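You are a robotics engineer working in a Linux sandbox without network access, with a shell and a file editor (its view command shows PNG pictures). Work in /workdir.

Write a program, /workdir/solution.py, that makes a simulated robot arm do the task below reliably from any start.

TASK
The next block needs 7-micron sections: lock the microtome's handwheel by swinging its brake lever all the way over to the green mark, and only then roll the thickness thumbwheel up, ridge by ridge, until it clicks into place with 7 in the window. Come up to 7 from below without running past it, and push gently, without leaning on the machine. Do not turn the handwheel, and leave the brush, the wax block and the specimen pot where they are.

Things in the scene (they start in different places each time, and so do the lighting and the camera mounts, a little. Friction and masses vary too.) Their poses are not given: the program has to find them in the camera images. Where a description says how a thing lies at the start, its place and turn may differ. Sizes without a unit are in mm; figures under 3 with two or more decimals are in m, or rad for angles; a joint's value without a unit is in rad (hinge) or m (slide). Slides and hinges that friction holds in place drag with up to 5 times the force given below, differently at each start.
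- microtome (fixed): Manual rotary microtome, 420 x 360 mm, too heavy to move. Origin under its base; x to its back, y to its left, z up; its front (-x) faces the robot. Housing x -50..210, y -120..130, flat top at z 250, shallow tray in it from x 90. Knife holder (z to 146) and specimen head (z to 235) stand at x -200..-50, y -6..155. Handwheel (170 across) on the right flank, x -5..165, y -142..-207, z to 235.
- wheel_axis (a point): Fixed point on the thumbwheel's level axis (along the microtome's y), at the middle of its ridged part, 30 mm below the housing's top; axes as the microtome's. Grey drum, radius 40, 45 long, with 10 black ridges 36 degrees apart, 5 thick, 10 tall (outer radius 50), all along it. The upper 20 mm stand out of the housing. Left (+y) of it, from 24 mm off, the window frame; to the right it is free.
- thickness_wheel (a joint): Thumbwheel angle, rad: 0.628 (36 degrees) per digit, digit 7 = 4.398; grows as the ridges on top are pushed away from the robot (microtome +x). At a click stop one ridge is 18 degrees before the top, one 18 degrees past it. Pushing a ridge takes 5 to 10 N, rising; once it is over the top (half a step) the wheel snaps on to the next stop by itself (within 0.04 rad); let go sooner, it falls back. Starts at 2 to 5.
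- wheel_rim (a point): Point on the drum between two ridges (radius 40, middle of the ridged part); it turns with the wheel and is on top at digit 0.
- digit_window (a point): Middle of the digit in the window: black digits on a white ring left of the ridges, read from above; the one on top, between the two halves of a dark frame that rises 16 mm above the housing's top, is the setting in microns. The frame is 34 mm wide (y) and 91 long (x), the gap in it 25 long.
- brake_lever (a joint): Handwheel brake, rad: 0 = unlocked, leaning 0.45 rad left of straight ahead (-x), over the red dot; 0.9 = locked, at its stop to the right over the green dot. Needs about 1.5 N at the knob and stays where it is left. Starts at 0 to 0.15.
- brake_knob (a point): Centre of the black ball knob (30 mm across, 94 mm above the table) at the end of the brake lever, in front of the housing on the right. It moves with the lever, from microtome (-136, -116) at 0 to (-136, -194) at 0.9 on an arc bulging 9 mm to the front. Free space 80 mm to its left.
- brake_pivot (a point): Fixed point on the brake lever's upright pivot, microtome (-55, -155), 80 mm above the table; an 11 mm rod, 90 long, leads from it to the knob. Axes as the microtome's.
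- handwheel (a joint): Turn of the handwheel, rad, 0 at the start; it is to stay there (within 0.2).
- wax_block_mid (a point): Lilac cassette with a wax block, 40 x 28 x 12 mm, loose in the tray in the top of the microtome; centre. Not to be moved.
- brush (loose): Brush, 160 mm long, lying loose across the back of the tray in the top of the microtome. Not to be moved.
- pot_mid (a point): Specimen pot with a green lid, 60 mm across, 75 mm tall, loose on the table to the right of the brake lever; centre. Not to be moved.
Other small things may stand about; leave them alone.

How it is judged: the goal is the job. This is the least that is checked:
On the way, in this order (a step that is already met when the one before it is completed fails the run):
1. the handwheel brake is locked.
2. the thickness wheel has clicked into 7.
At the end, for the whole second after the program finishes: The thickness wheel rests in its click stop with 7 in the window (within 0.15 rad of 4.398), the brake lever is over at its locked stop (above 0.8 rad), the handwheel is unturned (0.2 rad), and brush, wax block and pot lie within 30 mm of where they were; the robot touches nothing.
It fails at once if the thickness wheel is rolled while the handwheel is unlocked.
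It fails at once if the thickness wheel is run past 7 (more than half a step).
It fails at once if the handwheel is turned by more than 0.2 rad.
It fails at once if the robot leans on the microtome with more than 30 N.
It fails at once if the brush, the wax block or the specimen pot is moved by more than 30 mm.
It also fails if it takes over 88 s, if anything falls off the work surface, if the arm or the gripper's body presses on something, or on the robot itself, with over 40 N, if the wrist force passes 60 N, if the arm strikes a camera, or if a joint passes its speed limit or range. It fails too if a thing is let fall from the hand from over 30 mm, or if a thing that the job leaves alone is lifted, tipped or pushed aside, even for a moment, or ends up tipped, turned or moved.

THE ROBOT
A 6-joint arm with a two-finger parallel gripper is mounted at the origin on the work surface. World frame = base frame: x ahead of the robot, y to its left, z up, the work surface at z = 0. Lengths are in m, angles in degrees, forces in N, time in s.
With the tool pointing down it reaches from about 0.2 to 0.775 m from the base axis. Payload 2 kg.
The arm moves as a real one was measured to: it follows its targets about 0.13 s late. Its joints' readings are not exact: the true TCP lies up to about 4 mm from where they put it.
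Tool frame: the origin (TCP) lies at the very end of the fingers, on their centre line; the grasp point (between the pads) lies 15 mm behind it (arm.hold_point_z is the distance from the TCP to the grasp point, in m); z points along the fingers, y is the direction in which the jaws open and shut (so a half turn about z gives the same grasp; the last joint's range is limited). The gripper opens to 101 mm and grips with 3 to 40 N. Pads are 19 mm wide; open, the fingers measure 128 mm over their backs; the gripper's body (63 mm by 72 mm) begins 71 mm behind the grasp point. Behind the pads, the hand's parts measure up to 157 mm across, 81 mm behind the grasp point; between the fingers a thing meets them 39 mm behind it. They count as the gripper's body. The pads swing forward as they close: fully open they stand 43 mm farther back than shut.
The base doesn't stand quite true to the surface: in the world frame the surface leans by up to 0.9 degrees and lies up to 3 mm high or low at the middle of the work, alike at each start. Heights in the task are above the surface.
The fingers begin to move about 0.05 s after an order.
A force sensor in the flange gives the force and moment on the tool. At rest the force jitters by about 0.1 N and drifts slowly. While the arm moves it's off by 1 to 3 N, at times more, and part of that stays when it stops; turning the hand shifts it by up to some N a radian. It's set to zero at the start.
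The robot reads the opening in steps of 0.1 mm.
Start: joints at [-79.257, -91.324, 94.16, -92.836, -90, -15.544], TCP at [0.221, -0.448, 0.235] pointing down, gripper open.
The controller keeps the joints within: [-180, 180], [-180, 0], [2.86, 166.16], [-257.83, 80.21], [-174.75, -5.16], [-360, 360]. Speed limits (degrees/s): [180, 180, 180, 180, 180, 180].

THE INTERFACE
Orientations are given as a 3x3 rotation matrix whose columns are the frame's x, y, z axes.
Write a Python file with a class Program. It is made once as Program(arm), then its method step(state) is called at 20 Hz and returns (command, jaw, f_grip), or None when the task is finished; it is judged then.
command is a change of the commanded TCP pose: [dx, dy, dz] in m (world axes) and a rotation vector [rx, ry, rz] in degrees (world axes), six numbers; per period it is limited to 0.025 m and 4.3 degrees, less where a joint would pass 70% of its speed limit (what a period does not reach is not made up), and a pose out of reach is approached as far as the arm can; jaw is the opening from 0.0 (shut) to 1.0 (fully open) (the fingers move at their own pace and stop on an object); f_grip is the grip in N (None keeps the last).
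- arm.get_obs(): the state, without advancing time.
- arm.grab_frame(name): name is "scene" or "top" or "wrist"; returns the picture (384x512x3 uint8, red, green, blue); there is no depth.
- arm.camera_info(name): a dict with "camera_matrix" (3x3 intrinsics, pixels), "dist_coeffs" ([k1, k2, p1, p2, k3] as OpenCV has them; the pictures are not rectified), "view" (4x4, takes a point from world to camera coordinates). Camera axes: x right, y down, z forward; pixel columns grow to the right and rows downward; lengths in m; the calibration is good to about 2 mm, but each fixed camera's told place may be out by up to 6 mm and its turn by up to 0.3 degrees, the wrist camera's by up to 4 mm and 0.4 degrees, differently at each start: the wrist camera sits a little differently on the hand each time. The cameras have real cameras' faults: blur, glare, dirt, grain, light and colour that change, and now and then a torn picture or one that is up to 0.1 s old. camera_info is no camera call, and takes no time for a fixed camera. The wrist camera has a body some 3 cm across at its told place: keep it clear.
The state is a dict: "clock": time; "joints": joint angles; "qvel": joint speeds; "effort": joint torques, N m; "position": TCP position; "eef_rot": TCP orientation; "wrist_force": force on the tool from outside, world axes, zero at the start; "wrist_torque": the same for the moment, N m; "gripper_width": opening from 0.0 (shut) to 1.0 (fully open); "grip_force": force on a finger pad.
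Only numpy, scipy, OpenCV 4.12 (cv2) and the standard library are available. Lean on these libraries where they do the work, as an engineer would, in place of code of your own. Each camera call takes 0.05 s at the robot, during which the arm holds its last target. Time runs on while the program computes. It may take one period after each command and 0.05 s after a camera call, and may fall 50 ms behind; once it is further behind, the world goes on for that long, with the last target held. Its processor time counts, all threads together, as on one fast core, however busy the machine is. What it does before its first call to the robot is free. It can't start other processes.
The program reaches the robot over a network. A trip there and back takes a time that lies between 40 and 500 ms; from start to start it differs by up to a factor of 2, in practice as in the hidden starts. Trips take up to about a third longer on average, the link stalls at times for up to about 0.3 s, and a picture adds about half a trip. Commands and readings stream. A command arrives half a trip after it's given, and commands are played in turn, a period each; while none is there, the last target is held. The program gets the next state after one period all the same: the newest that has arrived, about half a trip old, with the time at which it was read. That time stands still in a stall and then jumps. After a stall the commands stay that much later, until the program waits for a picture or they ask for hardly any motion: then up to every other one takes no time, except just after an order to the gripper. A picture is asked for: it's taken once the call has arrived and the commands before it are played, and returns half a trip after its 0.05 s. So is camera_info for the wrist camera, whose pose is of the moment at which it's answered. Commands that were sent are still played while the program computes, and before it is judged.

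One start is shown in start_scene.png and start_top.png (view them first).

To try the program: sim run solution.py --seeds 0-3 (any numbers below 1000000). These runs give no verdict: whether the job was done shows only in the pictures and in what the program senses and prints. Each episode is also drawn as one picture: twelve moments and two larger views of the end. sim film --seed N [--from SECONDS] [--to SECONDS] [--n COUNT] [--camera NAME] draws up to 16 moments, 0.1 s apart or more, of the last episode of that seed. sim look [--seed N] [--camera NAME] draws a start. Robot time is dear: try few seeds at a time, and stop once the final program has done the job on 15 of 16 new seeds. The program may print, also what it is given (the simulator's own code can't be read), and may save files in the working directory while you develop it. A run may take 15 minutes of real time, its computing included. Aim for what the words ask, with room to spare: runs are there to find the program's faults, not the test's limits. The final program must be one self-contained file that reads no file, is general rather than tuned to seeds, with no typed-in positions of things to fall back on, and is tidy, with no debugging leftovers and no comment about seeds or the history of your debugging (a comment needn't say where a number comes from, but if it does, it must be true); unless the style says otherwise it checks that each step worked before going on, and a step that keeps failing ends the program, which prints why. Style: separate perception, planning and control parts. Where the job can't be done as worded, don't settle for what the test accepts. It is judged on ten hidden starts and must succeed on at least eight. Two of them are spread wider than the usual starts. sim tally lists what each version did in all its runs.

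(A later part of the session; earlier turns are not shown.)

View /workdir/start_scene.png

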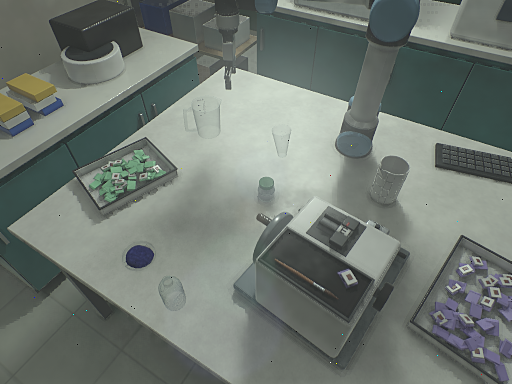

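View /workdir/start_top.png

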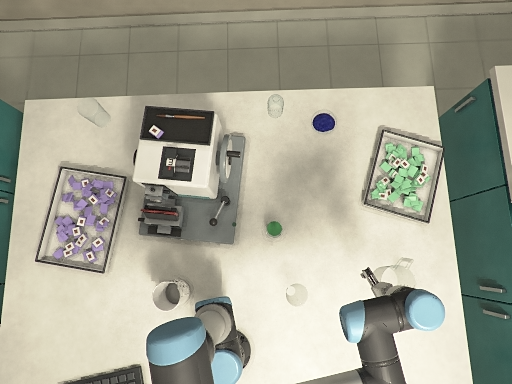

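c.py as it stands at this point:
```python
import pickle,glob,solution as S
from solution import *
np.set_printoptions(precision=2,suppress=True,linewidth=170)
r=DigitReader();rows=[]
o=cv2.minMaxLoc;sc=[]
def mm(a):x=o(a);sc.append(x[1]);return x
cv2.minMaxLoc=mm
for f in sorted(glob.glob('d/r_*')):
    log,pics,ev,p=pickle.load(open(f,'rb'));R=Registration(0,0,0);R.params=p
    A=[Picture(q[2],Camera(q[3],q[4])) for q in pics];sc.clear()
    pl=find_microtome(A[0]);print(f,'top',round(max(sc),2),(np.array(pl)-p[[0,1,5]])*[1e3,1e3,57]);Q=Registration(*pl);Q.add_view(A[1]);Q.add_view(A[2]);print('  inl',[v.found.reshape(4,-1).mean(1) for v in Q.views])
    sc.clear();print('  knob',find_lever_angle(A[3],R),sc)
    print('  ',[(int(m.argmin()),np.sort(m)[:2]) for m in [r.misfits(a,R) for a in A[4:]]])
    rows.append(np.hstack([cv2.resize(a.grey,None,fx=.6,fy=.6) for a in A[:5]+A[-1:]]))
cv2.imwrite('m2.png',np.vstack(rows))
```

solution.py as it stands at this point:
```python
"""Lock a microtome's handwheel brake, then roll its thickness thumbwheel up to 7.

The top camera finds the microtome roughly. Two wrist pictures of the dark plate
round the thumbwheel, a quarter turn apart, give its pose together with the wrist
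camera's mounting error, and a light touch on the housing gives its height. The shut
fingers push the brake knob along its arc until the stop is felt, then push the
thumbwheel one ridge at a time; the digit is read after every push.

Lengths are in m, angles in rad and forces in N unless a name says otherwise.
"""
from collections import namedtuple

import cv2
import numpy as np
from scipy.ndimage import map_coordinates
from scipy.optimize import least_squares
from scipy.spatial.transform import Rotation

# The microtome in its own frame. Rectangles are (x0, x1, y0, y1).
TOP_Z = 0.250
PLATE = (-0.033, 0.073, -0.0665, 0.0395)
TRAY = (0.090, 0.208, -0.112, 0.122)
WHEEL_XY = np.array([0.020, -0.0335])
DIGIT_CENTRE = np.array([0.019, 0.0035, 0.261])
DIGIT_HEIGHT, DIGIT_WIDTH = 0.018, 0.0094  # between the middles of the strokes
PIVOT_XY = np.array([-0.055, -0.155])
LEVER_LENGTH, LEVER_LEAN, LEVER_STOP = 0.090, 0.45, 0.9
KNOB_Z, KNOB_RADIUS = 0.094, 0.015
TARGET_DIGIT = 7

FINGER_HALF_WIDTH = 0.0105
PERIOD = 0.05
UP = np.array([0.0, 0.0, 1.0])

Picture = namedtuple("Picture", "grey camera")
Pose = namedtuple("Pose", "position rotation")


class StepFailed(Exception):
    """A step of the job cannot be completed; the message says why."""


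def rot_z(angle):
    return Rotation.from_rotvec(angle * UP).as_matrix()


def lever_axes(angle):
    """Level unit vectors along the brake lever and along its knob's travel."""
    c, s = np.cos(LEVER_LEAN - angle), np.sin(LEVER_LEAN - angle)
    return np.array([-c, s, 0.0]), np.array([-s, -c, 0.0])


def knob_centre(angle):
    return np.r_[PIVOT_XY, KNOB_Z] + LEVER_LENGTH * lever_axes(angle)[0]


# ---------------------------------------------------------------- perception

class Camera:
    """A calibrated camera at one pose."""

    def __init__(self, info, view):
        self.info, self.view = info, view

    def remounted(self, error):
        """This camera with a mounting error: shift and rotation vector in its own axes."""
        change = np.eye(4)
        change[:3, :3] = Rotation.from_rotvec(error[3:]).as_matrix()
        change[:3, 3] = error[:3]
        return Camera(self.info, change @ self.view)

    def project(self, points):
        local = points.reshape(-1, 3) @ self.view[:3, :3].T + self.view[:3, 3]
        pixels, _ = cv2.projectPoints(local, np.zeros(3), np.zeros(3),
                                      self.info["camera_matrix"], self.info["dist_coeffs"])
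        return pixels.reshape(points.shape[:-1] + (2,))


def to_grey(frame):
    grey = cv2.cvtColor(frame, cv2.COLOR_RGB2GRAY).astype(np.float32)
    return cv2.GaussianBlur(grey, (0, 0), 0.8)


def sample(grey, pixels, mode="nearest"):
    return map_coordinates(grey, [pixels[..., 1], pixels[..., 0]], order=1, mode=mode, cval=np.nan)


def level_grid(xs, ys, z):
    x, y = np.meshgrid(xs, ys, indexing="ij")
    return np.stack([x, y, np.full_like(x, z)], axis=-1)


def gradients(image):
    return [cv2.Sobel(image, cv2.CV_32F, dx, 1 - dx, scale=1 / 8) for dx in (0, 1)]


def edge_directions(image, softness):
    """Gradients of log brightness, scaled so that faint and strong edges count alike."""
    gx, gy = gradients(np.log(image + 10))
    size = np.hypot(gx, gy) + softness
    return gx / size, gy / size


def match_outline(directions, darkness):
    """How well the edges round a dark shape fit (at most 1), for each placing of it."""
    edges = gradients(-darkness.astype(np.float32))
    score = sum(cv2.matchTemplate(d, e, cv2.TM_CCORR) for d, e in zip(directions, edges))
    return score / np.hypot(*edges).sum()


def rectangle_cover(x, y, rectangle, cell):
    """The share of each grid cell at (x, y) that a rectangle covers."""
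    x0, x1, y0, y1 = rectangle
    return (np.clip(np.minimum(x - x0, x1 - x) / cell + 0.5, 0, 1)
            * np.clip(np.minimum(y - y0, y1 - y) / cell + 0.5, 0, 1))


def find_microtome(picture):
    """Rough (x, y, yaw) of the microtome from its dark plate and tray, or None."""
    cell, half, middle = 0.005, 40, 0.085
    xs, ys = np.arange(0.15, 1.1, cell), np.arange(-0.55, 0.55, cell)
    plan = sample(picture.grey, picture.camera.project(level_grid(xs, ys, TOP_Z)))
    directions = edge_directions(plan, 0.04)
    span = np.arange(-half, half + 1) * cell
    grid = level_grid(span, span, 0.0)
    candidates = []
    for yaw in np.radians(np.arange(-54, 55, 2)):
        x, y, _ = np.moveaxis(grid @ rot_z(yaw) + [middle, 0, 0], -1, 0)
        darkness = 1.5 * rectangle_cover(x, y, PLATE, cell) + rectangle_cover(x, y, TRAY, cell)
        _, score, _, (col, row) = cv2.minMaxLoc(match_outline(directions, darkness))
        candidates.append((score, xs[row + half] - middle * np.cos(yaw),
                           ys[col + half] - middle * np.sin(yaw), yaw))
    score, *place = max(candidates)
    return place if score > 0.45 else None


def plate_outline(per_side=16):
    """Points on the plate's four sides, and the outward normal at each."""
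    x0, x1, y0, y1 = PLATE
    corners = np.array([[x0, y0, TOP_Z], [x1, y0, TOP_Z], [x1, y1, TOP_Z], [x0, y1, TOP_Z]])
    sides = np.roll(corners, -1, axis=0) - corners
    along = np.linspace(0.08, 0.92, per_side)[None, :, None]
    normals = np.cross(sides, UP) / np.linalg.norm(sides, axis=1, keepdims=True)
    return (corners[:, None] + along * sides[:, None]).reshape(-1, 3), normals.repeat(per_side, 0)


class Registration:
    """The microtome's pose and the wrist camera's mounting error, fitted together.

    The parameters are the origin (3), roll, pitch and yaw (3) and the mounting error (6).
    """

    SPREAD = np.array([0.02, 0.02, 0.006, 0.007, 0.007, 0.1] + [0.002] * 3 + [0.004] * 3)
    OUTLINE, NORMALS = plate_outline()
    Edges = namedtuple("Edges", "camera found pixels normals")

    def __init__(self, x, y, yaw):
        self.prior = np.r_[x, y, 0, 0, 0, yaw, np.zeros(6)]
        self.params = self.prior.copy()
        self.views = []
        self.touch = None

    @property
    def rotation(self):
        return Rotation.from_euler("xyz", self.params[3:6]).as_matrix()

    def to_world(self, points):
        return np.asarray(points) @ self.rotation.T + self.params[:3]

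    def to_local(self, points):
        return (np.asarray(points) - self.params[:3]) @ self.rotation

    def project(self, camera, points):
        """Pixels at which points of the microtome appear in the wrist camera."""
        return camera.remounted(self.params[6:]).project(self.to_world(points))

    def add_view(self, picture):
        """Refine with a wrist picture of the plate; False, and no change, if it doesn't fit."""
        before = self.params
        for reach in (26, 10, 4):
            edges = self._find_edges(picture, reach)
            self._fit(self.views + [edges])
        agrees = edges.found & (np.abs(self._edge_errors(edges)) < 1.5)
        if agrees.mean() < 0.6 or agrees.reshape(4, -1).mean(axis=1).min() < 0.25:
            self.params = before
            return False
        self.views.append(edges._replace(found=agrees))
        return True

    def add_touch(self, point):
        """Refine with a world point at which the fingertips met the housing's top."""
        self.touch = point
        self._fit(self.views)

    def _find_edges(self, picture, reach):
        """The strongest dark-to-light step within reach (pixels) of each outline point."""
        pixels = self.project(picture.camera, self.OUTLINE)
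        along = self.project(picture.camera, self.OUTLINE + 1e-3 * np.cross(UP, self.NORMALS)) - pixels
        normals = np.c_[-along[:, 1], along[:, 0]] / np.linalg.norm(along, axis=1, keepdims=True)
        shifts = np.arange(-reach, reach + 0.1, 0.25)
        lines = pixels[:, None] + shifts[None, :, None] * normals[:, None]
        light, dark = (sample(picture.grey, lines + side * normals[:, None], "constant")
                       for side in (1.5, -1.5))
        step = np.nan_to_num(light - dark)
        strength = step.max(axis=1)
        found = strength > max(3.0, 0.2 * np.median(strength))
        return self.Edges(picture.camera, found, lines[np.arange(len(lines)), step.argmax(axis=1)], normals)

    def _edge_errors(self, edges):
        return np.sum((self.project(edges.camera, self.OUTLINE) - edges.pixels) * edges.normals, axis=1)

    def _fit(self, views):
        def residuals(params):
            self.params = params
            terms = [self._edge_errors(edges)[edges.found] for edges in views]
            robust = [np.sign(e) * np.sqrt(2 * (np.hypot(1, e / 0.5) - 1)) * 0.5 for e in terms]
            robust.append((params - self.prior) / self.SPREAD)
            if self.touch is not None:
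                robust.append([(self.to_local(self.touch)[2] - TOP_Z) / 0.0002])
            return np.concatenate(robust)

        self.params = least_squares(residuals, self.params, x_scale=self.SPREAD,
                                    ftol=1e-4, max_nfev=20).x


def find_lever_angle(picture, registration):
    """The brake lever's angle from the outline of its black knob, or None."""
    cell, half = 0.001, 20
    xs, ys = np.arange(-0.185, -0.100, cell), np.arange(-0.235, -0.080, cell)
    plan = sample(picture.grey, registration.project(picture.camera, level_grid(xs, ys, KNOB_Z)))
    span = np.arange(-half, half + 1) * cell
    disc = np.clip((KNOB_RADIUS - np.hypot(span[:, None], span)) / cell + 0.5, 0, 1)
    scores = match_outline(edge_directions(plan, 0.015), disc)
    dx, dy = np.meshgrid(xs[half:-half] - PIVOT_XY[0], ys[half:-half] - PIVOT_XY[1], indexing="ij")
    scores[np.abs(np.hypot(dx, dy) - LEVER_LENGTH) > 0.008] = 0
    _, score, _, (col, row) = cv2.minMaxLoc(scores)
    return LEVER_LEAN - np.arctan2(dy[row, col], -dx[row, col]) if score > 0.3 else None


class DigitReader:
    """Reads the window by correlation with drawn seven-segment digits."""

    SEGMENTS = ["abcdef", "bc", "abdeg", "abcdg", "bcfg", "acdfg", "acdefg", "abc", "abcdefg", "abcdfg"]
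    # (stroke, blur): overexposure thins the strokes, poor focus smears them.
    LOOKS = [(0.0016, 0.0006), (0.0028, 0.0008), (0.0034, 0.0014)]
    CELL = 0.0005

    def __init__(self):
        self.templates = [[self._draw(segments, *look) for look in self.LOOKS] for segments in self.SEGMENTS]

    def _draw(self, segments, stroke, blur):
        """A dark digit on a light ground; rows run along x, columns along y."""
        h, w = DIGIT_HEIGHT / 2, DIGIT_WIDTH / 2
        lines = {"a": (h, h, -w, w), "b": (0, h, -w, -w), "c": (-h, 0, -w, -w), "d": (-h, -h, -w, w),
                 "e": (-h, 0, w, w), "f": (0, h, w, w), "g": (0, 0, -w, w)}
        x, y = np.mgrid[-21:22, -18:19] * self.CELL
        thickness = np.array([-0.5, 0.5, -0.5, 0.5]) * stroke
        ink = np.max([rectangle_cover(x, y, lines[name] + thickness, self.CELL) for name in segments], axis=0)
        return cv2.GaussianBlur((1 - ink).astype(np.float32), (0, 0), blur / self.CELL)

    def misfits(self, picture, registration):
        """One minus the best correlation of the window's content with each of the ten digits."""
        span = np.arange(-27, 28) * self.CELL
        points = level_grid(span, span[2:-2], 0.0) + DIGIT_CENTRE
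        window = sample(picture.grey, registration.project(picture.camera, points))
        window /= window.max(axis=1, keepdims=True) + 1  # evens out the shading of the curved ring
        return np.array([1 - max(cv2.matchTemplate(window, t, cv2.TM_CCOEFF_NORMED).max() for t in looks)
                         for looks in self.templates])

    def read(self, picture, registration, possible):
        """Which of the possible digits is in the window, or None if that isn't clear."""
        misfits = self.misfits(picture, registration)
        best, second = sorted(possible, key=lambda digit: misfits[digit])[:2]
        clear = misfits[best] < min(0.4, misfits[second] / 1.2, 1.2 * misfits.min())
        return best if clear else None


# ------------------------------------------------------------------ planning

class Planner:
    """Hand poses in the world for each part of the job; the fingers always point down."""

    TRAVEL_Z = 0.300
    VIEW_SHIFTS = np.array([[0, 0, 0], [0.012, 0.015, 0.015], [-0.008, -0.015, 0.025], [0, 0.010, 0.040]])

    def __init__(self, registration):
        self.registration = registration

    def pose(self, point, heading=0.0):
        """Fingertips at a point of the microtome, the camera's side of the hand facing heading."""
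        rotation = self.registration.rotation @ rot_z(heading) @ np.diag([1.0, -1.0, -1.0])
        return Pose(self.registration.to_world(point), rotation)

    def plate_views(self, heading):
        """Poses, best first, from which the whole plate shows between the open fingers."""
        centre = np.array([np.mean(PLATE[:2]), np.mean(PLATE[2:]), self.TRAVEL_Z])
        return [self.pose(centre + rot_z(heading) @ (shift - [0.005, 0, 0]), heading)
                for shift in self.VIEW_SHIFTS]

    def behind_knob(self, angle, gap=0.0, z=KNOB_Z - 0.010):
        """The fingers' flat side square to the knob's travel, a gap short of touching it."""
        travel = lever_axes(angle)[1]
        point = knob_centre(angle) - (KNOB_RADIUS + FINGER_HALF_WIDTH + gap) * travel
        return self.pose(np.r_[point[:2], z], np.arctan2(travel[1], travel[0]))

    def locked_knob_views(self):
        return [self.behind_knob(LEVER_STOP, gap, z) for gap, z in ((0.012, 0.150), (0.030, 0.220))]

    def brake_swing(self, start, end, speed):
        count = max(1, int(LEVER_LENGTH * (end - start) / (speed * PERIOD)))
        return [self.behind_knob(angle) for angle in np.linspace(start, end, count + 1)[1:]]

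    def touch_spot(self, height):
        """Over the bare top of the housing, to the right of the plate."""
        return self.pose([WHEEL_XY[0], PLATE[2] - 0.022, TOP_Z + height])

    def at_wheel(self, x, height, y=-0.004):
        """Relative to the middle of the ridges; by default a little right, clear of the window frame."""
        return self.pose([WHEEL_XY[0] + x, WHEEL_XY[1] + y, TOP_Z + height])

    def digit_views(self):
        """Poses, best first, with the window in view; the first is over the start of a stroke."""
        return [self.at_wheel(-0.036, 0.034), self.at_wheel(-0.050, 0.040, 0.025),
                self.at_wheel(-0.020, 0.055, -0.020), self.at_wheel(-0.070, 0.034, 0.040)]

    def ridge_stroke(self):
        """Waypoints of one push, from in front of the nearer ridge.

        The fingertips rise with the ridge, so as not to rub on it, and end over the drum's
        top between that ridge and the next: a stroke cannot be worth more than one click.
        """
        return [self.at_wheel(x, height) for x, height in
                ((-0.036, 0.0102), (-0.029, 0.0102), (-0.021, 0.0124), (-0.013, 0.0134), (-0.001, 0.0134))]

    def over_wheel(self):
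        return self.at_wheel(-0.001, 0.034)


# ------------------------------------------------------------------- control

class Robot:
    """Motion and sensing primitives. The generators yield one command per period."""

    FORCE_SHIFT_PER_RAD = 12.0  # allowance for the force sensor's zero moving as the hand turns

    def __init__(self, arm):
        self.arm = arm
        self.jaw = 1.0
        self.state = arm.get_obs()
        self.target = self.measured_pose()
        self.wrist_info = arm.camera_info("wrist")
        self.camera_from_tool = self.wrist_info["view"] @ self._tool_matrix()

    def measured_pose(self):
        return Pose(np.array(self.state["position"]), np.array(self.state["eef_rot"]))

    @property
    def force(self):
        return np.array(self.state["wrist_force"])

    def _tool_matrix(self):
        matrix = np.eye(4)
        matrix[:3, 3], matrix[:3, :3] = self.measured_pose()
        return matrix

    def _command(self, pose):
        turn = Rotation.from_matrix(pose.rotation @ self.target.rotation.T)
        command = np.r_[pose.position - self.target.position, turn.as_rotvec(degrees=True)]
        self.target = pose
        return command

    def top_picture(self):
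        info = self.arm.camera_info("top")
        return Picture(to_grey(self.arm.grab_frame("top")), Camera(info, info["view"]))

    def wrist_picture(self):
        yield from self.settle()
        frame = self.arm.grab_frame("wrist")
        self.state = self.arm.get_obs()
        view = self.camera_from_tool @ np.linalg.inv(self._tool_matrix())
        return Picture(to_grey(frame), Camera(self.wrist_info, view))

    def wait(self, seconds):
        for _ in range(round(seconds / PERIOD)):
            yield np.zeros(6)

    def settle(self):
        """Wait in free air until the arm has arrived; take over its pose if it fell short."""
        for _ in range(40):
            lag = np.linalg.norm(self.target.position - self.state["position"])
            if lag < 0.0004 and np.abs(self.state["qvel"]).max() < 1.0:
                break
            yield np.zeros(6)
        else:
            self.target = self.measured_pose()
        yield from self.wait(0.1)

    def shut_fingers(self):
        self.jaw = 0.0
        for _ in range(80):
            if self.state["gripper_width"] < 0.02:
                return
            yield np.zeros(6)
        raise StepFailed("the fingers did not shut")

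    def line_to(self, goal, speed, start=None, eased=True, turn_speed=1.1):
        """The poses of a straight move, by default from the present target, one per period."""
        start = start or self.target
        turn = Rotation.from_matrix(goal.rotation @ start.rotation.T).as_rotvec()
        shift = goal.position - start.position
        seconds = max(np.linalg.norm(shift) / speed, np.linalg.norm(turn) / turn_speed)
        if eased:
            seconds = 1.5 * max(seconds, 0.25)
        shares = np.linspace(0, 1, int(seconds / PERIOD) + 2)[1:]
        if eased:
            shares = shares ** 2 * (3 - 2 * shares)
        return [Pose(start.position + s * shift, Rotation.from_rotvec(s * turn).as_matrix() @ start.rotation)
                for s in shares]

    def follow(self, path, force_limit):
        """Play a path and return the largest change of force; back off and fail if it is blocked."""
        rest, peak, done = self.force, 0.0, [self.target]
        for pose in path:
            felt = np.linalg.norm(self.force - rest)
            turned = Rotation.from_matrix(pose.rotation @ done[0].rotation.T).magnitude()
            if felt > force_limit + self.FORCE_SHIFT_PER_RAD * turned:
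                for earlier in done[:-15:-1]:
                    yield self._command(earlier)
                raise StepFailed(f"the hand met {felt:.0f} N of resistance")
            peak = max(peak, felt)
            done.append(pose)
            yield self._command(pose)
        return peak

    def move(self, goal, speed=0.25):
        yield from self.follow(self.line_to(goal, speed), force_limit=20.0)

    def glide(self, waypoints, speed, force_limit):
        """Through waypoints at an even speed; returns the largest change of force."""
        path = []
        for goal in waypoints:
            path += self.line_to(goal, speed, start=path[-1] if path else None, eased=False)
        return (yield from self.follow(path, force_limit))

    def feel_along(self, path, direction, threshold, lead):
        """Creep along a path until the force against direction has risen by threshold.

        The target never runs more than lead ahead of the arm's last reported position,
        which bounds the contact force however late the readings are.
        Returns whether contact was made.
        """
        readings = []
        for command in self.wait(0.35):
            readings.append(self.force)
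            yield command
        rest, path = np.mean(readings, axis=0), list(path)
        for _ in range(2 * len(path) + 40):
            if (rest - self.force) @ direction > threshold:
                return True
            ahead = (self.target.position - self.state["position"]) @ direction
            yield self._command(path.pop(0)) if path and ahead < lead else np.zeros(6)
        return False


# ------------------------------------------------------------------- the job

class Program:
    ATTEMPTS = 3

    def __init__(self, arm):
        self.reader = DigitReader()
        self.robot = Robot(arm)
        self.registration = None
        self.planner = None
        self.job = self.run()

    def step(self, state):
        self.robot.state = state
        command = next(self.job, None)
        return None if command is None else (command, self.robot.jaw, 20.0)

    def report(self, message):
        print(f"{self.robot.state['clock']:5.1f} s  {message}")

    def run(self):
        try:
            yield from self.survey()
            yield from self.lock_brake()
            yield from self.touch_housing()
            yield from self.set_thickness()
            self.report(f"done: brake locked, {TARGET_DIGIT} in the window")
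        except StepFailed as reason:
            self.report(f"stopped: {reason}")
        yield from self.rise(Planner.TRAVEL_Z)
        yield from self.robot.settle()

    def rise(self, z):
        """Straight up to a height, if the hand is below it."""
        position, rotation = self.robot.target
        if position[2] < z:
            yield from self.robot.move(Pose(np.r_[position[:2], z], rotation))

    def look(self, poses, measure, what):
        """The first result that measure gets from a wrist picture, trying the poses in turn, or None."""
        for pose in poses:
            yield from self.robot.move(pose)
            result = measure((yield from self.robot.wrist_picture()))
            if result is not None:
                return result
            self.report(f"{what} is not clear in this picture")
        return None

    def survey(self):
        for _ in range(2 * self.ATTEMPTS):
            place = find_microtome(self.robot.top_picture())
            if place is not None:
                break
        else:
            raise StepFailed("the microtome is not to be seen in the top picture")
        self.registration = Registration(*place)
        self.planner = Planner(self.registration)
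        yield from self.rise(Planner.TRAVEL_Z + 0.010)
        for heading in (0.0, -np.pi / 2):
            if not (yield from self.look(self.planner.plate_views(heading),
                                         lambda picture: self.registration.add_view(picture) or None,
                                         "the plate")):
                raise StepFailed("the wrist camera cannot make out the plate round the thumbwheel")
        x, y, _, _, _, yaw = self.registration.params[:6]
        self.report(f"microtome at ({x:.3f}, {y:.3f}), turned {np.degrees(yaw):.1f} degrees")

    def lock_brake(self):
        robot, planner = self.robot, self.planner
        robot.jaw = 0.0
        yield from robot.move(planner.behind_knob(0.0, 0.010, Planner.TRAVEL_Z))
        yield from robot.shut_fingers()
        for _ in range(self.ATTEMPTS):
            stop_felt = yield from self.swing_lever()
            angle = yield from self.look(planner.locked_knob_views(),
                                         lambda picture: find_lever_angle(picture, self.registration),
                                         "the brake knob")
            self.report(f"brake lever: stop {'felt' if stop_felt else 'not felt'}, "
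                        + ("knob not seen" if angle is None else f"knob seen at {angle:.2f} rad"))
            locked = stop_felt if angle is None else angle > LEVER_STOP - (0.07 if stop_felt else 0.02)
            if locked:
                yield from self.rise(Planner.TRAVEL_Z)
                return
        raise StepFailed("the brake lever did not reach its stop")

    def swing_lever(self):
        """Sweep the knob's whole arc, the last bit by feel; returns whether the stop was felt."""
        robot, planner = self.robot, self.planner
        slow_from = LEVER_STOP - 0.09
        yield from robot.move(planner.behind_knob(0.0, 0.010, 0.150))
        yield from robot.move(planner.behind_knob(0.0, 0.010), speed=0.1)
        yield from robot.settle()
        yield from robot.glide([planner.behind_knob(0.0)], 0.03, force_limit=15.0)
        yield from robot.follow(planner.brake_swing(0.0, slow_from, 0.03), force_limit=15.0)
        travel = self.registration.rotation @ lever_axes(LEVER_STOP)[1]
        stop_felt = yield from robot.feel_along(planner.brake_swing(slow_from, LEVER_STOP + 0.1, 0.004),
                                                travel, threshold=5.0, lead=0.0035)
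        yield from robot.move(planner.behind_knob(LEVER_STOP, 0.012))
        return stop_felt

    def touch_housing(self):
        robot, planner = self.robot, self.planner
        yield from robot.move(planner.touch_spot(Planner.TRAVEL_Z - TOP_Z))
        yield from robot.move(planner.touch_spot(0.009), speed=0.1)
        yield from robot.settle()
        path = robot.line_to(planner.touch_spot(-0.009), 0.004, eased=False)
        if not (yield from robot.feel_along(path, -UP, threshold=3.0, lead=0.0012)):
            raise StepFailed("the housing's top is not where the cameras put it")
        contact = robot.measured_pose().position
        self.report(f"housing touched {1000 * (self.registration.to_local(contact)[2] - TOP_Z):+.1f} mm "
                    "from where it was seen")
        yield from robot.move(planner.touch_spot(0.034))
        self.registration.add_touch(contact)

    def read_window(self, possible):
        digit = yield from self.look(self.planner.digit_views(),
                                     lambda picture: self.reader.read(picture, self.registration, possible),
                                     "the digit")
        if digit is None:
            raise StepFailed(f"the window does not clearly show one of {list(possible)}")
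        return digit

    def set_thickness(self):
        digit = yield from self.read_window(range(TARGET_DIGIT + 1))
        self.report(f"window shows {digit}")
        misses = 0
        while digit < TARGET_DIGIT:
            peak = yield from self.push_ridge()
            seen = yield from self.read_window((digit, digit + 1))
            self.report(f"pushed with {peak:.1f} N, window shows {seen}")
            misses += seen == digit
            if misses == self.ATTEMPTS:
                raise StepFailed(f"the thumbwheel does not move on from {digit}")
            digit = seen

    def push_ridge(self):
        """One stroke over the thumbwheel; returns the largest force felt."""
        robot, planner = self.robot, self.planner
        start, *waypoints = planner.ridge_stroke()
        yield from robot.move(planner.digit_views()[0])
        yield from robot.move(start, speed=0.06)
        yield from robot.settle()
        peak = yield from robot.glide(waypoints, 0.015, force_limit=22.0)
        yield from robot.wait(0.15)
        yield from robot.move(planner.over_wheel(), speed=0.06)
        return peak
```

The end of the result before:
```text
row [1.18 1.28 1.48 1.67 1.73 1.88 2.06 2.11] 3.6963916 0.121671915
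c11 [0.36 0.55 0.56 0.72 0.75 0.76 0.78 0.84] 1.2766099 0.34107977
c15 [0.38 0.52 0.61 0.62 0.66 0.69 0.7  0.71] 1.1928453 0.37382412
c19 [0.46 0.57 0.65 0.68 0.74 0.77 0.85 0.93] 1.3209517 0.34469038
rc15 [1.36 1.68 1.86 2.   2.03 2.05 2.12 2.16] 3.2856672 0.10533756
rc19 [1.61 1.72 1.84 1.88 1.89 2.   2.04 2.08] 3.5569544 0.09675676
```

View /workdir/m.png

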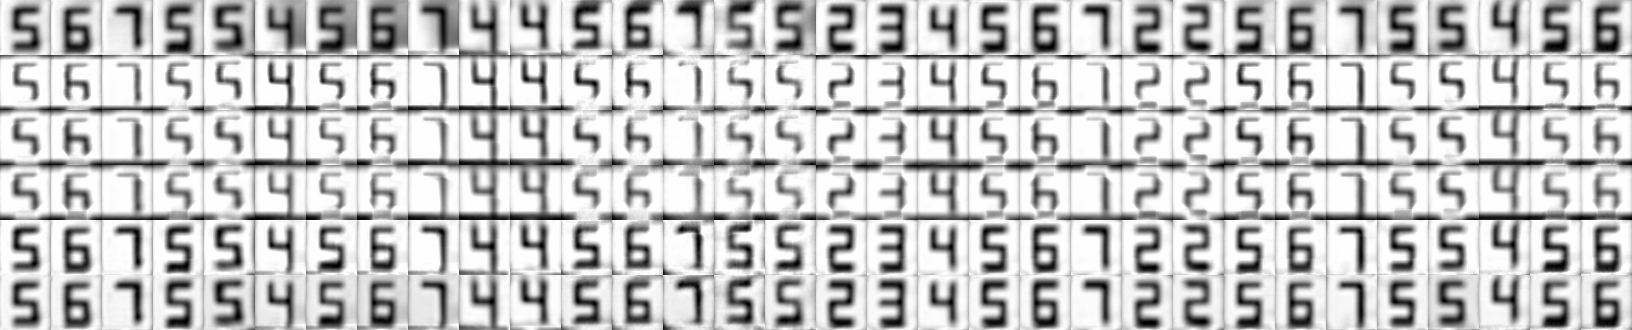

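```bash
cd /workdir; python3 - <<'E'
s=open('solution.py').read()
def rep(a,b):
    global s
    assert s.count(a)==1,a
    s=s.replace(a,b)
rep('''        window /= window.max(axis=1, keepdims=True) + 1  # evens out the shading of the curved ring
''','''        # Even out the curved ring's shading row by row, then any shadow that lies across it.
        window /= window.max(axis=1, keepdims=True) + 1
        ground = cv2.morphologyEx(window, cv2.MORPH_CLOSE, np.ones((19, 19), np.uint8))
        window /= cv2.GaussianBlur(ground, (0, 0), 2) + 0.005
''')
rep("PLATE = (-0.033, 0.073, -0.0665, 0.0395)","PLATE = (-0.0333, 0.0733, -0.0668, 0.0398)")
rep("z=KNOB_Z - 0.010","z=KNOB_Z - 0.012")
rep('''        The target never runs more than lead ahead of the arm's last reported position,
        which bounds the contact force however late the readings are.
        Returns whether contact was made.''','''        The target waits while no fresh reading arrives and never runs more than lead ahead
        of the arm's last reported position, which bounds the contact force on a slow link.
        Returns whether contact was made.''')
rep("rest, path = np.mean(readings, axis=0), list(path)","rest, path, last_clock = np.mean(readings, axis=0), list(path), None")
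rep('''            yield self._command(path.pop(0)) if path and ahead < lead else np.zeros(6)
''','''            fresh, last_clock = self.state["clock"] != last_clock, self.state["clock"]
            yield self._command(path.pop(0)) if path and fresh and ahead < lead else np.zeros(6)
''')
rep("LEVER_STOP + 0.1, 0.004)","LEVER_STOP + 0.1, 0.0025)")
rep("threshold=5.0, lead=0.0035","threshold=3.5, lead=0.003")
rep("touch_spot(-0.009), 0.004,","touch_spot(-0.009), 0.003,")
rep("# Hand","# Hand") if 0 else None
rep("def glide(self, waypoints","def glide(self, waypoints")
rep("np.r_[x, y, 0, 0, 0, yaw, np.zeros(6)]","np.r_[x, y, 0.0, 0.0, 0.0, yaw, np.zeros(6)]")
rep('''            terms = [self._edge_errors(edges)[edges.found] for edges in views]
            robust = [np.sign(e) * np.sqrt(2 * (np.hypot(1, e / 0.5) - 1)) * 0.5 for e in terms]
            robust.append((params - self.prior) / self.SPREAD)
            if self.touch is not None:
                robust.append([(self.to_local(self.touch)[2] - TOP_Z) / 0.0002])
            return np.concatenate(robust)''','''            errors = np.concatenate([self._edge_errors(edges)[edges.found] for edges in views])
            # Soft L1 on the edges only: a stray edge must not outweigh the prior or the touch.
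            terms = [np.sign(errors) * np.sqrt(np.hypot(0.5, errors) - 0.5),
                     (params - self.prior) / self.SPREAD]
            if self.touch is not None:
                terms.append([(self.to_local(self.touch)[2] - TOP_Z) / 0.0002])
            return np.concatenate(terms)''')
open('solution.py','w').write(s)
E
python3 c.py 2>/dev/null | head -12; sed -n 285,440p solution.py; sim run solution.py --seeds 100-105
```

```text
d/r_550_107.pkl top 0.85 [ 5.64 -2.32 -0.8 ]
  inl [array([1., 1., 1., 1.]), array([0.94, 1.  , 1.  , 1.  ])]
  knob 0.8892621998280873 [0.8314309120178223]
   [(5, array([0.05, 0.13], dtype=float32)), (6, array([0.05, 0.13], dtype=float32)), (7, array([0.04, 0.15], dtype=float32))]
d/r_563_117.pkl top 0.86 [ 4.8  -3.27 -1.08]
  inl [array([1., 1., 1., 1.]), array([1., 1., 1., 1.])]
  knob 0.893945725087997 [0.875259280204773]
   [(4, array([0.04, 0.33], dtype=float32)), (5, array([0.08, 0.15], dtype=float32)), (6, array([0.06, 0.13], dtype=float32)), (7, array([0.03, 0.11], dtype=float32))]
d/r_633_123.pkl top 0.87 [-1.98 -2.79 -1.04]
  inl [array([1.  , 1.  , 1.  , 0.81]), array([1., 1., 1., 1.])]
  knob 0.893945725087997 [0.8490954637527466]
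   [(5, array([0.06, 0.13], dtype=float32)), (6, array([0.06, 0.14], dtype=float32)), (7, array([0.03, 0.16], dtype=float32))]
    """Hand poses in the world for each part of the job; the fingers always point down."""

    TRAVEL_Z = 0.300
    VIEW_SHIFTS = np.array([[0, 0, 0], [0.012, 0.015, 0.015], [-0.008, -0.015, 0.025], [0, 0.010, 0.040]])

    def __init__(self, registration):
        self.registration = registration

    def pose(self, point, heading=0.0):
        """Fingertips at a point of the microtome, the camera's side of the hand facing heading."""
        rotation = self.registration.rotation @ rot_z(heading) @ np.diag([1.0, -1.0, -1.0])
        return Pose(self.registration.to_world(point), rotation)

    def plate_views(self, heading):
        """Poses, best first, from which the whole plate shows between the open fingers."""
        centre = np.array([np.mean(PLATE[:2]), np.mean(PLATE[2:]), self.TRAVEL_Z])
        return [self.pose(centre + rot_z(heading) @ (shift - [0.005, 0, 0]), heading)
                for shift in self.VIEW_SHIFTS]

    def behind_knob(self, angle, gap=0.0, z=KNOB_Z - 0.012):
        """The fingers' flat side square to the knob's travel, a gap short of touching it."""
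        travel = lever_axes(angle)[1]
        point = knob_centre(angle) - (KNOB_RADIUS + FINGER_HALF_WIDTH + gap) * travel
        return self.pose(np.r_[point[:2], z], np.arctan2(travel[1], travel[0]))

    def locked_knob_views(self):
        return [self.behind_knob(LEVER_STOP, gap, z) for gap, z in ((0.012, 0.150), (0.030, 0.220))]

    def brake_swing(self, start, end, speed):
        count = max(1, int(LEVER_LENGTH * (end - start) / (speed * PERIOD)))
        return [self.behind_knob(angle) for angle in np.linspace(start, end, count + 1)[1:]]

    def touch_spot(self, height):
        """Over the bare top of the housing, to the right of the plate."""
        return self.pose([WHEEL_XY[0], PLATE[2] - 0.022, TOP_Z + height])

    def at_wheel(self, x, height, y=-0.004):
        """Relative to the middle of the ridges; by default a little right, clear of the window frame."""
        return self.pose([WHEEL_XY[0] + x, WHEEL_XY[1] + y, TOP_Z + height])

    def digit_views(self):
        """Poses, best first, with the window in view; the first is over the start of a stroke."""
        return [self.at_wheel(-0.036, 0.034), self.at_wheel(-0.050, 0.040, 0.025),
                self.at_wheel(-0.020, 0.055, -0.020), self.at_wheel(-0.070, 0.034, 0.040)]

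    def ridge_stroke(self):
        """Waypoints of one push, from in front of the nearer ridge.

        The fingertips rise with the ridge, so as not to rub on it, and end over the drum's
        top between that ridge and the next: a stroke cannot be worth more than one click.
        """
        return [self.at_wheel(x, height) for x, height in
                ((-0.036, 0.0102), (-0.029, 0.0102), (-0.021, 0.0124), (-0.013, 0.0134), (-0.001, 0.0134))]

    def over_wheel(self):
        return self.at_wheel(-0.001, 0.034)


# ------------------------------------------------------------------- control

class Robot:
    """Motion and sensing primitives. The generators yield one command per period."""

    FORCE_SHIFT_PER_RAD = 12.0  # allowance for the force sensor's zero moving as the hand turns

    def __init__(self, arm):
        self.arm = arm
        self.jaw = 1.0
        self.state = arm.get_obs()
        self.target = self.measured_pose()
        self.wrist_info = arm.camera_info("wrist")
        self.camera_from_tool = self.wrist_info["view"] @ self._tool_matrix()

    def measured_pose(self):
        return Pose(np.array(self.state["position"]), np.array(self.state["eef_rot"]))

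    @property
    def force(self):
        return np.array(self.state["wrist_force"])

    def _tool_matrix(self):
        matrix = np.eye(4)
        matrix[:3, 3], matrix[:3, :3] = self.measured_pose()
        return matrix

    def _command(self, pose):
        turn = Rotation.from_matrix(pose.rotation @ self.target.rotation.T)
        command = np.r_[pose.position - self.target.position, turn.as_rotvec(degrees=True)]
        self.target = pose
        return command

    def top_picture(self):
        info = self.arm.camera_info("top")
        return Picture(to_grey(self.arm.grab_frame("top")), Camera(info, info["view"]))

    def wrist_picture(self):
        yield from self.settle()
        frame = self.arm.grab_frame("wrist")
        self.state = self.arm.get_obs()
        view = self.camera_from_tool @ np.linalg.inv(self._tool_matrix())
        return Picture(to_grey(frame), Camera(self.wrist_info, view))

    def wait(self, seconds):
        for _ in range(round(seconds / PERIOD)):
            yield np.zeros(6)

    def settle(self):
        """Wait in free air until the arm has arrived; take over its pose if it fell short."""
        for _ in range(40):
            lag = np.linalg.norm(self.target.position - self.state["position"])
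            if lag < 0.0004 and np.abs(self.state["qvel"]).max() < 1.0:
                break
            yield np.zeros(6)
        else:
            self.target = self.measured_pose()
        yield from self.wait(0.1)

    def shut_fingers(self):
        self.jaw = 0.0
        for _ in range(80):
            if self.state["gripper_width"] < 0.02:
                return
            yield np.zeros(6)
        raise StepFailed("the fingers did not shut")

    def line_to(self, goal, speed, start=None, eased=True, turn_speed=1.1):
        """The poses of a straight move, by default from the present target, one per period."""
        start = start or self.target
        turn = Rotation.from_matrix(goal.rotation @ start.rotation.T).as_rotvec()
        shift = goal.position - start.position
        seconds = max(np.linalg.norm(shift) / speed, np.linalg.norm(turn) / turn_speed)
        if eased:
            seconds = 1.5 * max(seconds, 0.25)
        shares = np.linspace(0, 1, int(seconds / PERIOD) + 2)[1:]
        if eased:
            shares = shares ** 2 * (3 - 2 * shares)
        return [Pose(start.position + s * shift, Rotation.from_rotvec(s * turn).as_matrix() @ start.rotation)
                for s in shares]

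    def follow(self, path, force_limit):
        """Play a path and return the largest change of force; back off and fail if it is blocked."""
        rest, peak, done = self.force, 0.0, [self.target]
        for pose in path:
            felt = np.linalg.norm(self.force - rest)
            turned = Rotation.from_matrix(pose.rotation @ done[0].rotation.T).magnitude()
            if felt > force_limit + self.FORCE_SHIFT_PER_RAD * turned:
                for earlier in done[:-15:-1]:
                    yield self._command(earlier)
                raise StepFailed(f"the hand met {felt:.0f} N of resistance")
            peak = max(peak, felt)
            done.append(pose)
            yield self._command(pose)
        return peak

    def move(self, goal, speed=0.25):
        yield from self.follow(self.line_to(goal, speed), force_limit=20.0)
seed 100: ran (42.78 s, 0.17 s of it while the program computed)
  peaks (forces smoothed over 0.04 s; joint_speed as a share of its limit): {'wrist_N': 9.94, 'joint_speed': 0.35}
  printed:
      7.7 s  microtome at (0.616, -0.013), turned 0.9 degrees
     20.0 s  brake lever: stop felt, knob seen at 0.89 rad
     27.9 s  housing touched -1.9 mm from where it was seen
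     29.4 s  window shows 5
     35.0 s  pushed with 10.3 N, window shows 6
     40.6 s  pushed with 10.8 N, window shows 7
     40.6 s  done: brake locked, 7 in the window
seed 101: ran (51.56 s, 0.05 s of it while the program computed)
  peaks (forces smoothed over 0.04 s; joint_speed as a share of its limit): {'wrist_N': 10.21, 'joint_speed': 0.35}
  printed:
      7.3 s  microtome at (0.544, -0.025), turned 9.9 degrees
     18.6 s  brake lever: stop felt, knob seen at 0.88 rad
     26.2 s  housing touched -1.7 mm from where it was seen
     27.6 s  window shows 3
     33.1 s  pushed with 9.3 N, window shows 4
     38.5 s  pushed with 10.0 N, window shows 5
     44.0 s  pushed with 10.6 N, window shows 6
     49.4 s  pushed with 9.9 N, window shows 7
     49.4 s  done: brake locked, 7 in the window
seed 102: ran (51.82 s, 0.23 s of it while the program computed)
  peaks (forces smoothed over 0.04 s; joint_speed as a share of its limit): {'wrist_N': 12.83, 'joint_speed': 0.34}
  printed:
      8.0 s  microtome at (0.585, 0.047), turned 2.5 degrees
     19.6 s  brake lever: stop felt, knob seen at 0.89 rad
     26.1 s  housing touched +2.2 mm from where it was seen
     27.5 s  window shows 3
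     33.0 s  pushed with 10.3 N, window shows 4
     38.6 s  pushed with 10.7 N, window shows 5
     44.1 s  pushed with 9.9 N, window shows 6
     49.7 s  pushed with 10.0 N, window shows 7
     49.7 s  done: brake locked, 7 in the window
seed 103: ran (58.5 s, 0.19 s of it while the program computed)
  peaks (forces smoothed over 0.04 s; joint_speed as a share of its limit): {'wrist_N': 10.26, 'joint_speed': 0.34}
  printed:
      7.1 s  microtome at (0.596, -0.104), turned -30.6 degrees
     19.5 s  brake lever: stop felt, knob seen at 0.89 rad
     26.9 s  housing touched -0.9 mm from where it was seen
     28.4 s  window shows 2
     34.0 s  pushed with 10.4 N, window shows 3
     39.5 s  pushed with 10.2 N, window shows 4
     45.2 s  pushed with 10.5 N, window shows 5
     50.9 s  pushed with 10.3 N, window shows 6
     56.4 s  pushed with 10.5 N, window shows 7
     56.4 s  done: brake locked, 7 in the window
seed 104: ran (40.48 s, 0.15 s of it while the program computed)
  peaks (forces smoothed over 0.04 s; joint_speed as a share of its limit): {'wrist_N': 11.29, 'joint_speed': 0.35}
  printed:
      6.9 s  microtome at (0.554, -0.045), turned 9.8 degrees
     18.5 s  brake lever: stop felt, knob seen at 0.89 rad
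     26.2 s  housing touched -1.7 mm from where it was seen
     27.6 s  window shows 5
     33.0 s  pushed with 10.8 N, window shows 6
     38.4 s  pushed with 9.8 N, window shows 7
     38.4 s  done: brake locked, 7 in the window
seed 105: ran (52.49 s, 0.05 s of it while the program computed)
  peaks (forces smoothed over 0.04 s; joint_speed as a share of its limit): {'wrist_N': 9.97, 'joint_speed': 0.34}
  printed:
      8.0 s  microtome at (0.580, 0.132), turned 10.2 degrees
     19.4 s  brake lever: stop felt, knob seen at 0.87 rad
     26.8 s  housing touched -0.5 mm from where it was seen
     28.2 s  window shows 3
     33.8 s  pushed with 10.0 N, window shows 4
     39.3 s  pushed with 10.3 N, window shows 5
     44.8 s  pushed with 10.3 N, window shows 6
     50.4 s  pushed with 9.9 N, window shows 7
     50.4 s  done: brake locked, 7 in the window
seed 100 drawn, picture: /workdir/pics/film_16_100.png
seed 101 drawn, picture: /workdir/pics/film_16_101.png
seed 102 drawn, picture: /workdir/pics/film_16_102.png
seed 103 drawn, picture: /workdir/pics/film_16_103.png
seed 104 drawn, picture: /workdir/pics/film_16_104.png
seed 105 drawn, picture: /workdir/pics/film_16_105.png
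6 run
```

```bash
cd /workdir; sim run solution.py --seeds 106-110 | grep -v -e drawn -e printed; sim run solution.py --seeds 111-115 | grep -v -e drawn -e printed; python3 - <<'E'
import cv2,glob,numpy as np
ims=[]
for s in range(100,116):
    im=cv2.imread(glob.glob(f'pics/film_*_{s}.png')[0])[675:]
    ims.append(cv2.resize(im,None,fx=.5,fy=.5,interpolation=cv2.INTER_AREA))
ims+=[ims[0]*0]*2
cv2.imwrite('m.png',np.vstack([np.hstack(ims[i:i+3]) for i in range(0,18,3)]))
E
sim tally
```

View /workdir/m.png

```text
seed 106: ran (58.92 s, 0.27 s of it while the program computed)
  peaks (forces smoothed over 0.04 s; joint_speed as a share of its limit): {'wrist_N': 10.25, 'joint_speed': 0.34}
      8.2 s  microtome at (0.638, 0.055), turned -4.8 degrees
     20.3 s  brake lever: stop felt, knob seen at 0.89 rad
     28.2 s  housing touched -2.1 mm from where it was seen
     29.6 s  window shows 2
     35.0 s  pushed with 10.1 N, window shows 3
     40.4 s  pushed with 10.3 N, window shows 4
     45.9 s  pushed with 10.5 N, window shows 5
     51.3 s  pushed with 9.8 N, window shows 6
     56.8 s  pushed with 11.1 N, window shows 7
     56.8 s  done: brake locked, 7 in the window
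seed 107: ran (44.53 s, 0.28 s of it while the program computed)
  peaks (forces smoothed over 0.04 s; joint_speed as a share of its limit): {'wrist_N': 10.54, 'joint_speed': 0.35}
      6.8 s  microtome at (0.524, -0.056), turned 0.1 degrees
     18.1 s  brake lever: stop felt, knob seen at 0.88 rad
     25.1 s  housing touched +0.2 mm from where it was seen
     26.4 s  window shows 4
     31.7 s  pushed with 9.7 N, window shows 5
     37.0 s  pushed with 10.8 N, window shows 6
     42.4 s  pushed with 10.6 N, window shows 7
     42.4 s  done: brake locked, 7 in the window
seed 108: ran (51.42 s, 0.17 s of it while the program computed)
  peaks (forces smoothed over 0.04 s; joint_speed as a share of its limit): {'wrist_N': 10.06, 'joint_speed': 0.34}
      7.2 s  microtome at (0.588, -0.035), turned -17.1 degrees
     19.3 s  brake lever: stop felt, knob seen at 0.90 rad
     26.1 s  housing touched +0.9 mm from where it was seen
     27.5 s  window shows 3
     33.0 s  pushed with 9.6 N, window shows 4
     38.4 s  pushed with 10.2 N, window shows 5
     43.9 s  pushed with 10.1 N, window shows 6
     49.3 s  pushed with 11.5 N, window shows 7
     49.3 s  done: brake locked, 7 in the window
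seed 109: ran (42.3 s, 0.07 s of it while the program computed)
  peaks (forces smoothed over 0.04 s; joint_speed as a share of its limit): {'wrist_N': 12.58, 'joint_speed': 0.34}
      7.8 s  microtome at (0.652, 0.039), turned -16.5 degrees
     20.2 s  brake lever: stop felt, knob seen at 0.90 rad
     27.7 s  housing touched -1.2 mm from where it was seen
     29.1 s  window shows 5
     34.7 s  pushed with 9.6 N, window shows 6
     40.2 s  pushed with 9.9 N, window shows 7
     40.2 s  done: brake locked, 7 in the window
seed 110: ran (52.93 s, 0.23 s of it while the program computed)
  peaks (forces smoothed over 0.04 s; joint_speed as a share of its limit): {'wrist_N': 10.99, 'joint_speed': 0.34}
      7.5 s  microtome at (0.635, -0.024), turned -0.5 degrees
     19.1 s  brake lever: stop felt, knob seen at 0.89 rad
     27.2 s  housing touched -2.8 mm from where it was seen
     28.7 s  window shows 3
     34.2 s  pushed with 8.7 N, window shows 4
     39.8 s  pushed with 9.6 N, window shows 5
     45.3 s  pushed with 10.1 N, window shows 6
     50.8 s  pushed with 10.1 N, window shows 7
     50.8 s  done: brake locked, 7 in the window
5 run
seed 111: ran (41.03 s, 0.26 s of it while the program computed)
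  peaks (forces smoothed over 0.04 s; joint_speed as a share of its limit): {'wrist_N': 10.02, 'joint_speed': 0.35}
      7.8 s  microtome at (0.605, 0.051), turned -1.8 degrees
     19.3 s  brake lever: stop felt, knob seen at 0.88 rad
     26.7 s  housing touched -1.0 mm from where it was seen
     28.0 s  window shows 5
     33.5 s  pushed with 10.0 N, window shows 6
     38.9 s  pushed with 9.9 N, window shows 7
     38.9 s  done: brake locked, 7 in the window
seed 112: ran (58.17 s, 0.28 s of it while the program computed)
  peaks (forces smoothed over 0.04 s; joint_speed as a share of its limit): {'wrist_N': 10.54, 'joint_speed': 0.34}
      8.2 s  microtome at (0.533, 0.168), turned 14.8 degrees
     19.7 s  brake lever: stop felt, knob seen at 0.87 rad
     27.2 s  housing touched -1.5 mm from where it was seen
     28.6 s  window shows 2
     34.0 s  pushed with 10.5 N, window shows 3
     39.6 s  pushed with 10.5 N, window shows 4
     45.1 s  pushed with 10.0 N, window shows 5
     50.6 s  pushed with 10.2 N, window shows 6
     56.1 s  pushed with 10.0 N, window shows 7
     56.1 s  done: brake locked, 7 in the window
seed 113: ran (41.78 s, 0.26 s of it while the program computed)
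  peaks (forces smoothed over 0.04 s; joint_speed as a share of its limit): {'wrist_N': 11.23, 'joint_speed': 0.34}
      7.3 s  microtome at (0.570, -0.050), turned 4.9 degrees
     19.3 s  brake lever: stop felt, knob seen at 0.89 rad
     26.9 s  housing touched -1.3 mm from where it was seen
     28.4 s  window shows 5
     34.0 s  pushed with 10.0 N, window shows 6
     39.6 s  pushed with 10.6 N, window shows 7
     39.6 s  done: brake locked, 7 in the window
seed 114: ran (56.29 s, 0.08 s of it while the program computed)
  peaks (forces smoothed over 0.04 s; joint_speed as a share of its limit): {'wrist_N': 9.96, 'joint_speed': 0.35}
      7.1 s  microtome at (0.601, -0.020), turned -21.5 degrees
     18.9 s  brake lever: stop felt, knob seen at 0.88 rad
     25.6 s  housing touched +1.4 mm from where it was seen
     26.9 s  window shows 2
     32.4 s  pushed with 9.6 N, window shows 3
     37.8 s  pushed with 10.5 N, window shows 4
     43.3 s  pushed with 10.0 N, window shows 5
     48.7 s  pushed with 10.9 N, window shows 6
     54.2 s  pushed with 10.5 N, window shows 7
     54.2 s  done: brake locked, 7 in the window
seed 115: ran (40.43 s)
  peaks (forces smoothed over 0.04 s; joint_speed as a share of its limit): {'wrist_N': 13.18, 'joint_speed': 0.35}
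      7.8 s  microtome at (0.564, 0.076), turned 4.2 degrees
     19.9 s  brake lever: stop felt, knob seen at 0.90 rad
     25.9 s  housing touched +3.5 mm from where it was seen
     27.3 s  window shows 5
     32.8 s  pushed with 10.2 N, window shows 6
     38.3 s  pushed with 11.0 N, window shows 7
     38.3 s  done: brake locked, 7 in the window
5 run
version 1, probe.py: 1 runs, on seeds 0; peak wrist force 0 N, highest fall 0 mm, largest shift of a thing to be left alone 0 mm
version 2, ex1.py: 1 runs, on seeds 1; peak wrist force 6 N, highest fall 0 mm, largest shift of a thing to be left alone 0 mm
version 3, dev.py: 2 runs, on seeds 0,3; peak wrist force 13 N, highest fall 0 mm, largest shift of a thing to be left alone 0 mm
version 4, dev.py: 6 runs, on seeds 4-9; peak wrist force 22 N, highest fall 0 mm, largest shift of a thing to be left alone 0 mm
version 5, solution.py as it stands: 16 runs, on seeds 100-115; peak wrist force 13 N, highest fall 0 mm, largest shift of a thing to be left alone 0 mm
```

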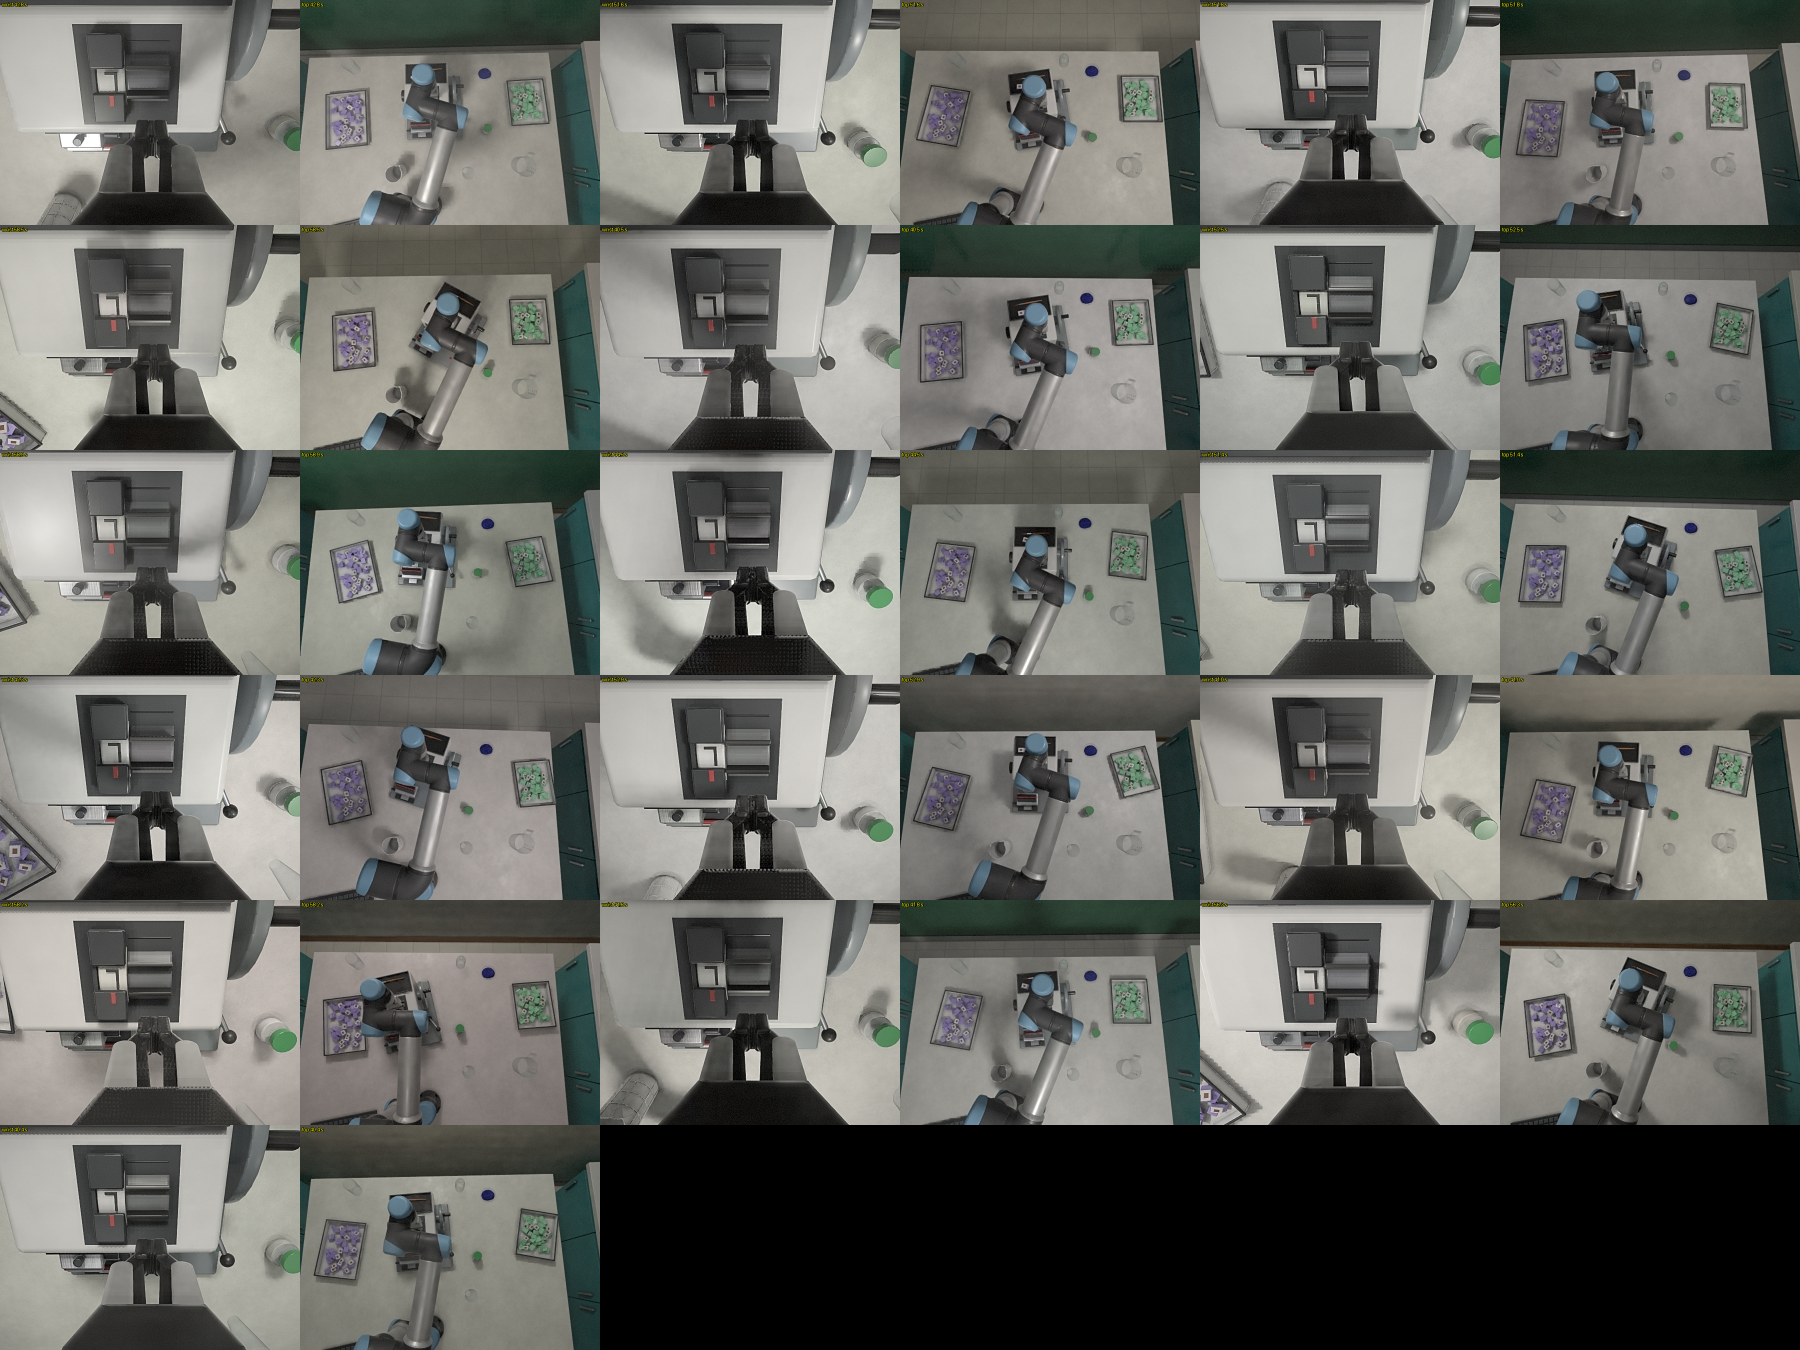

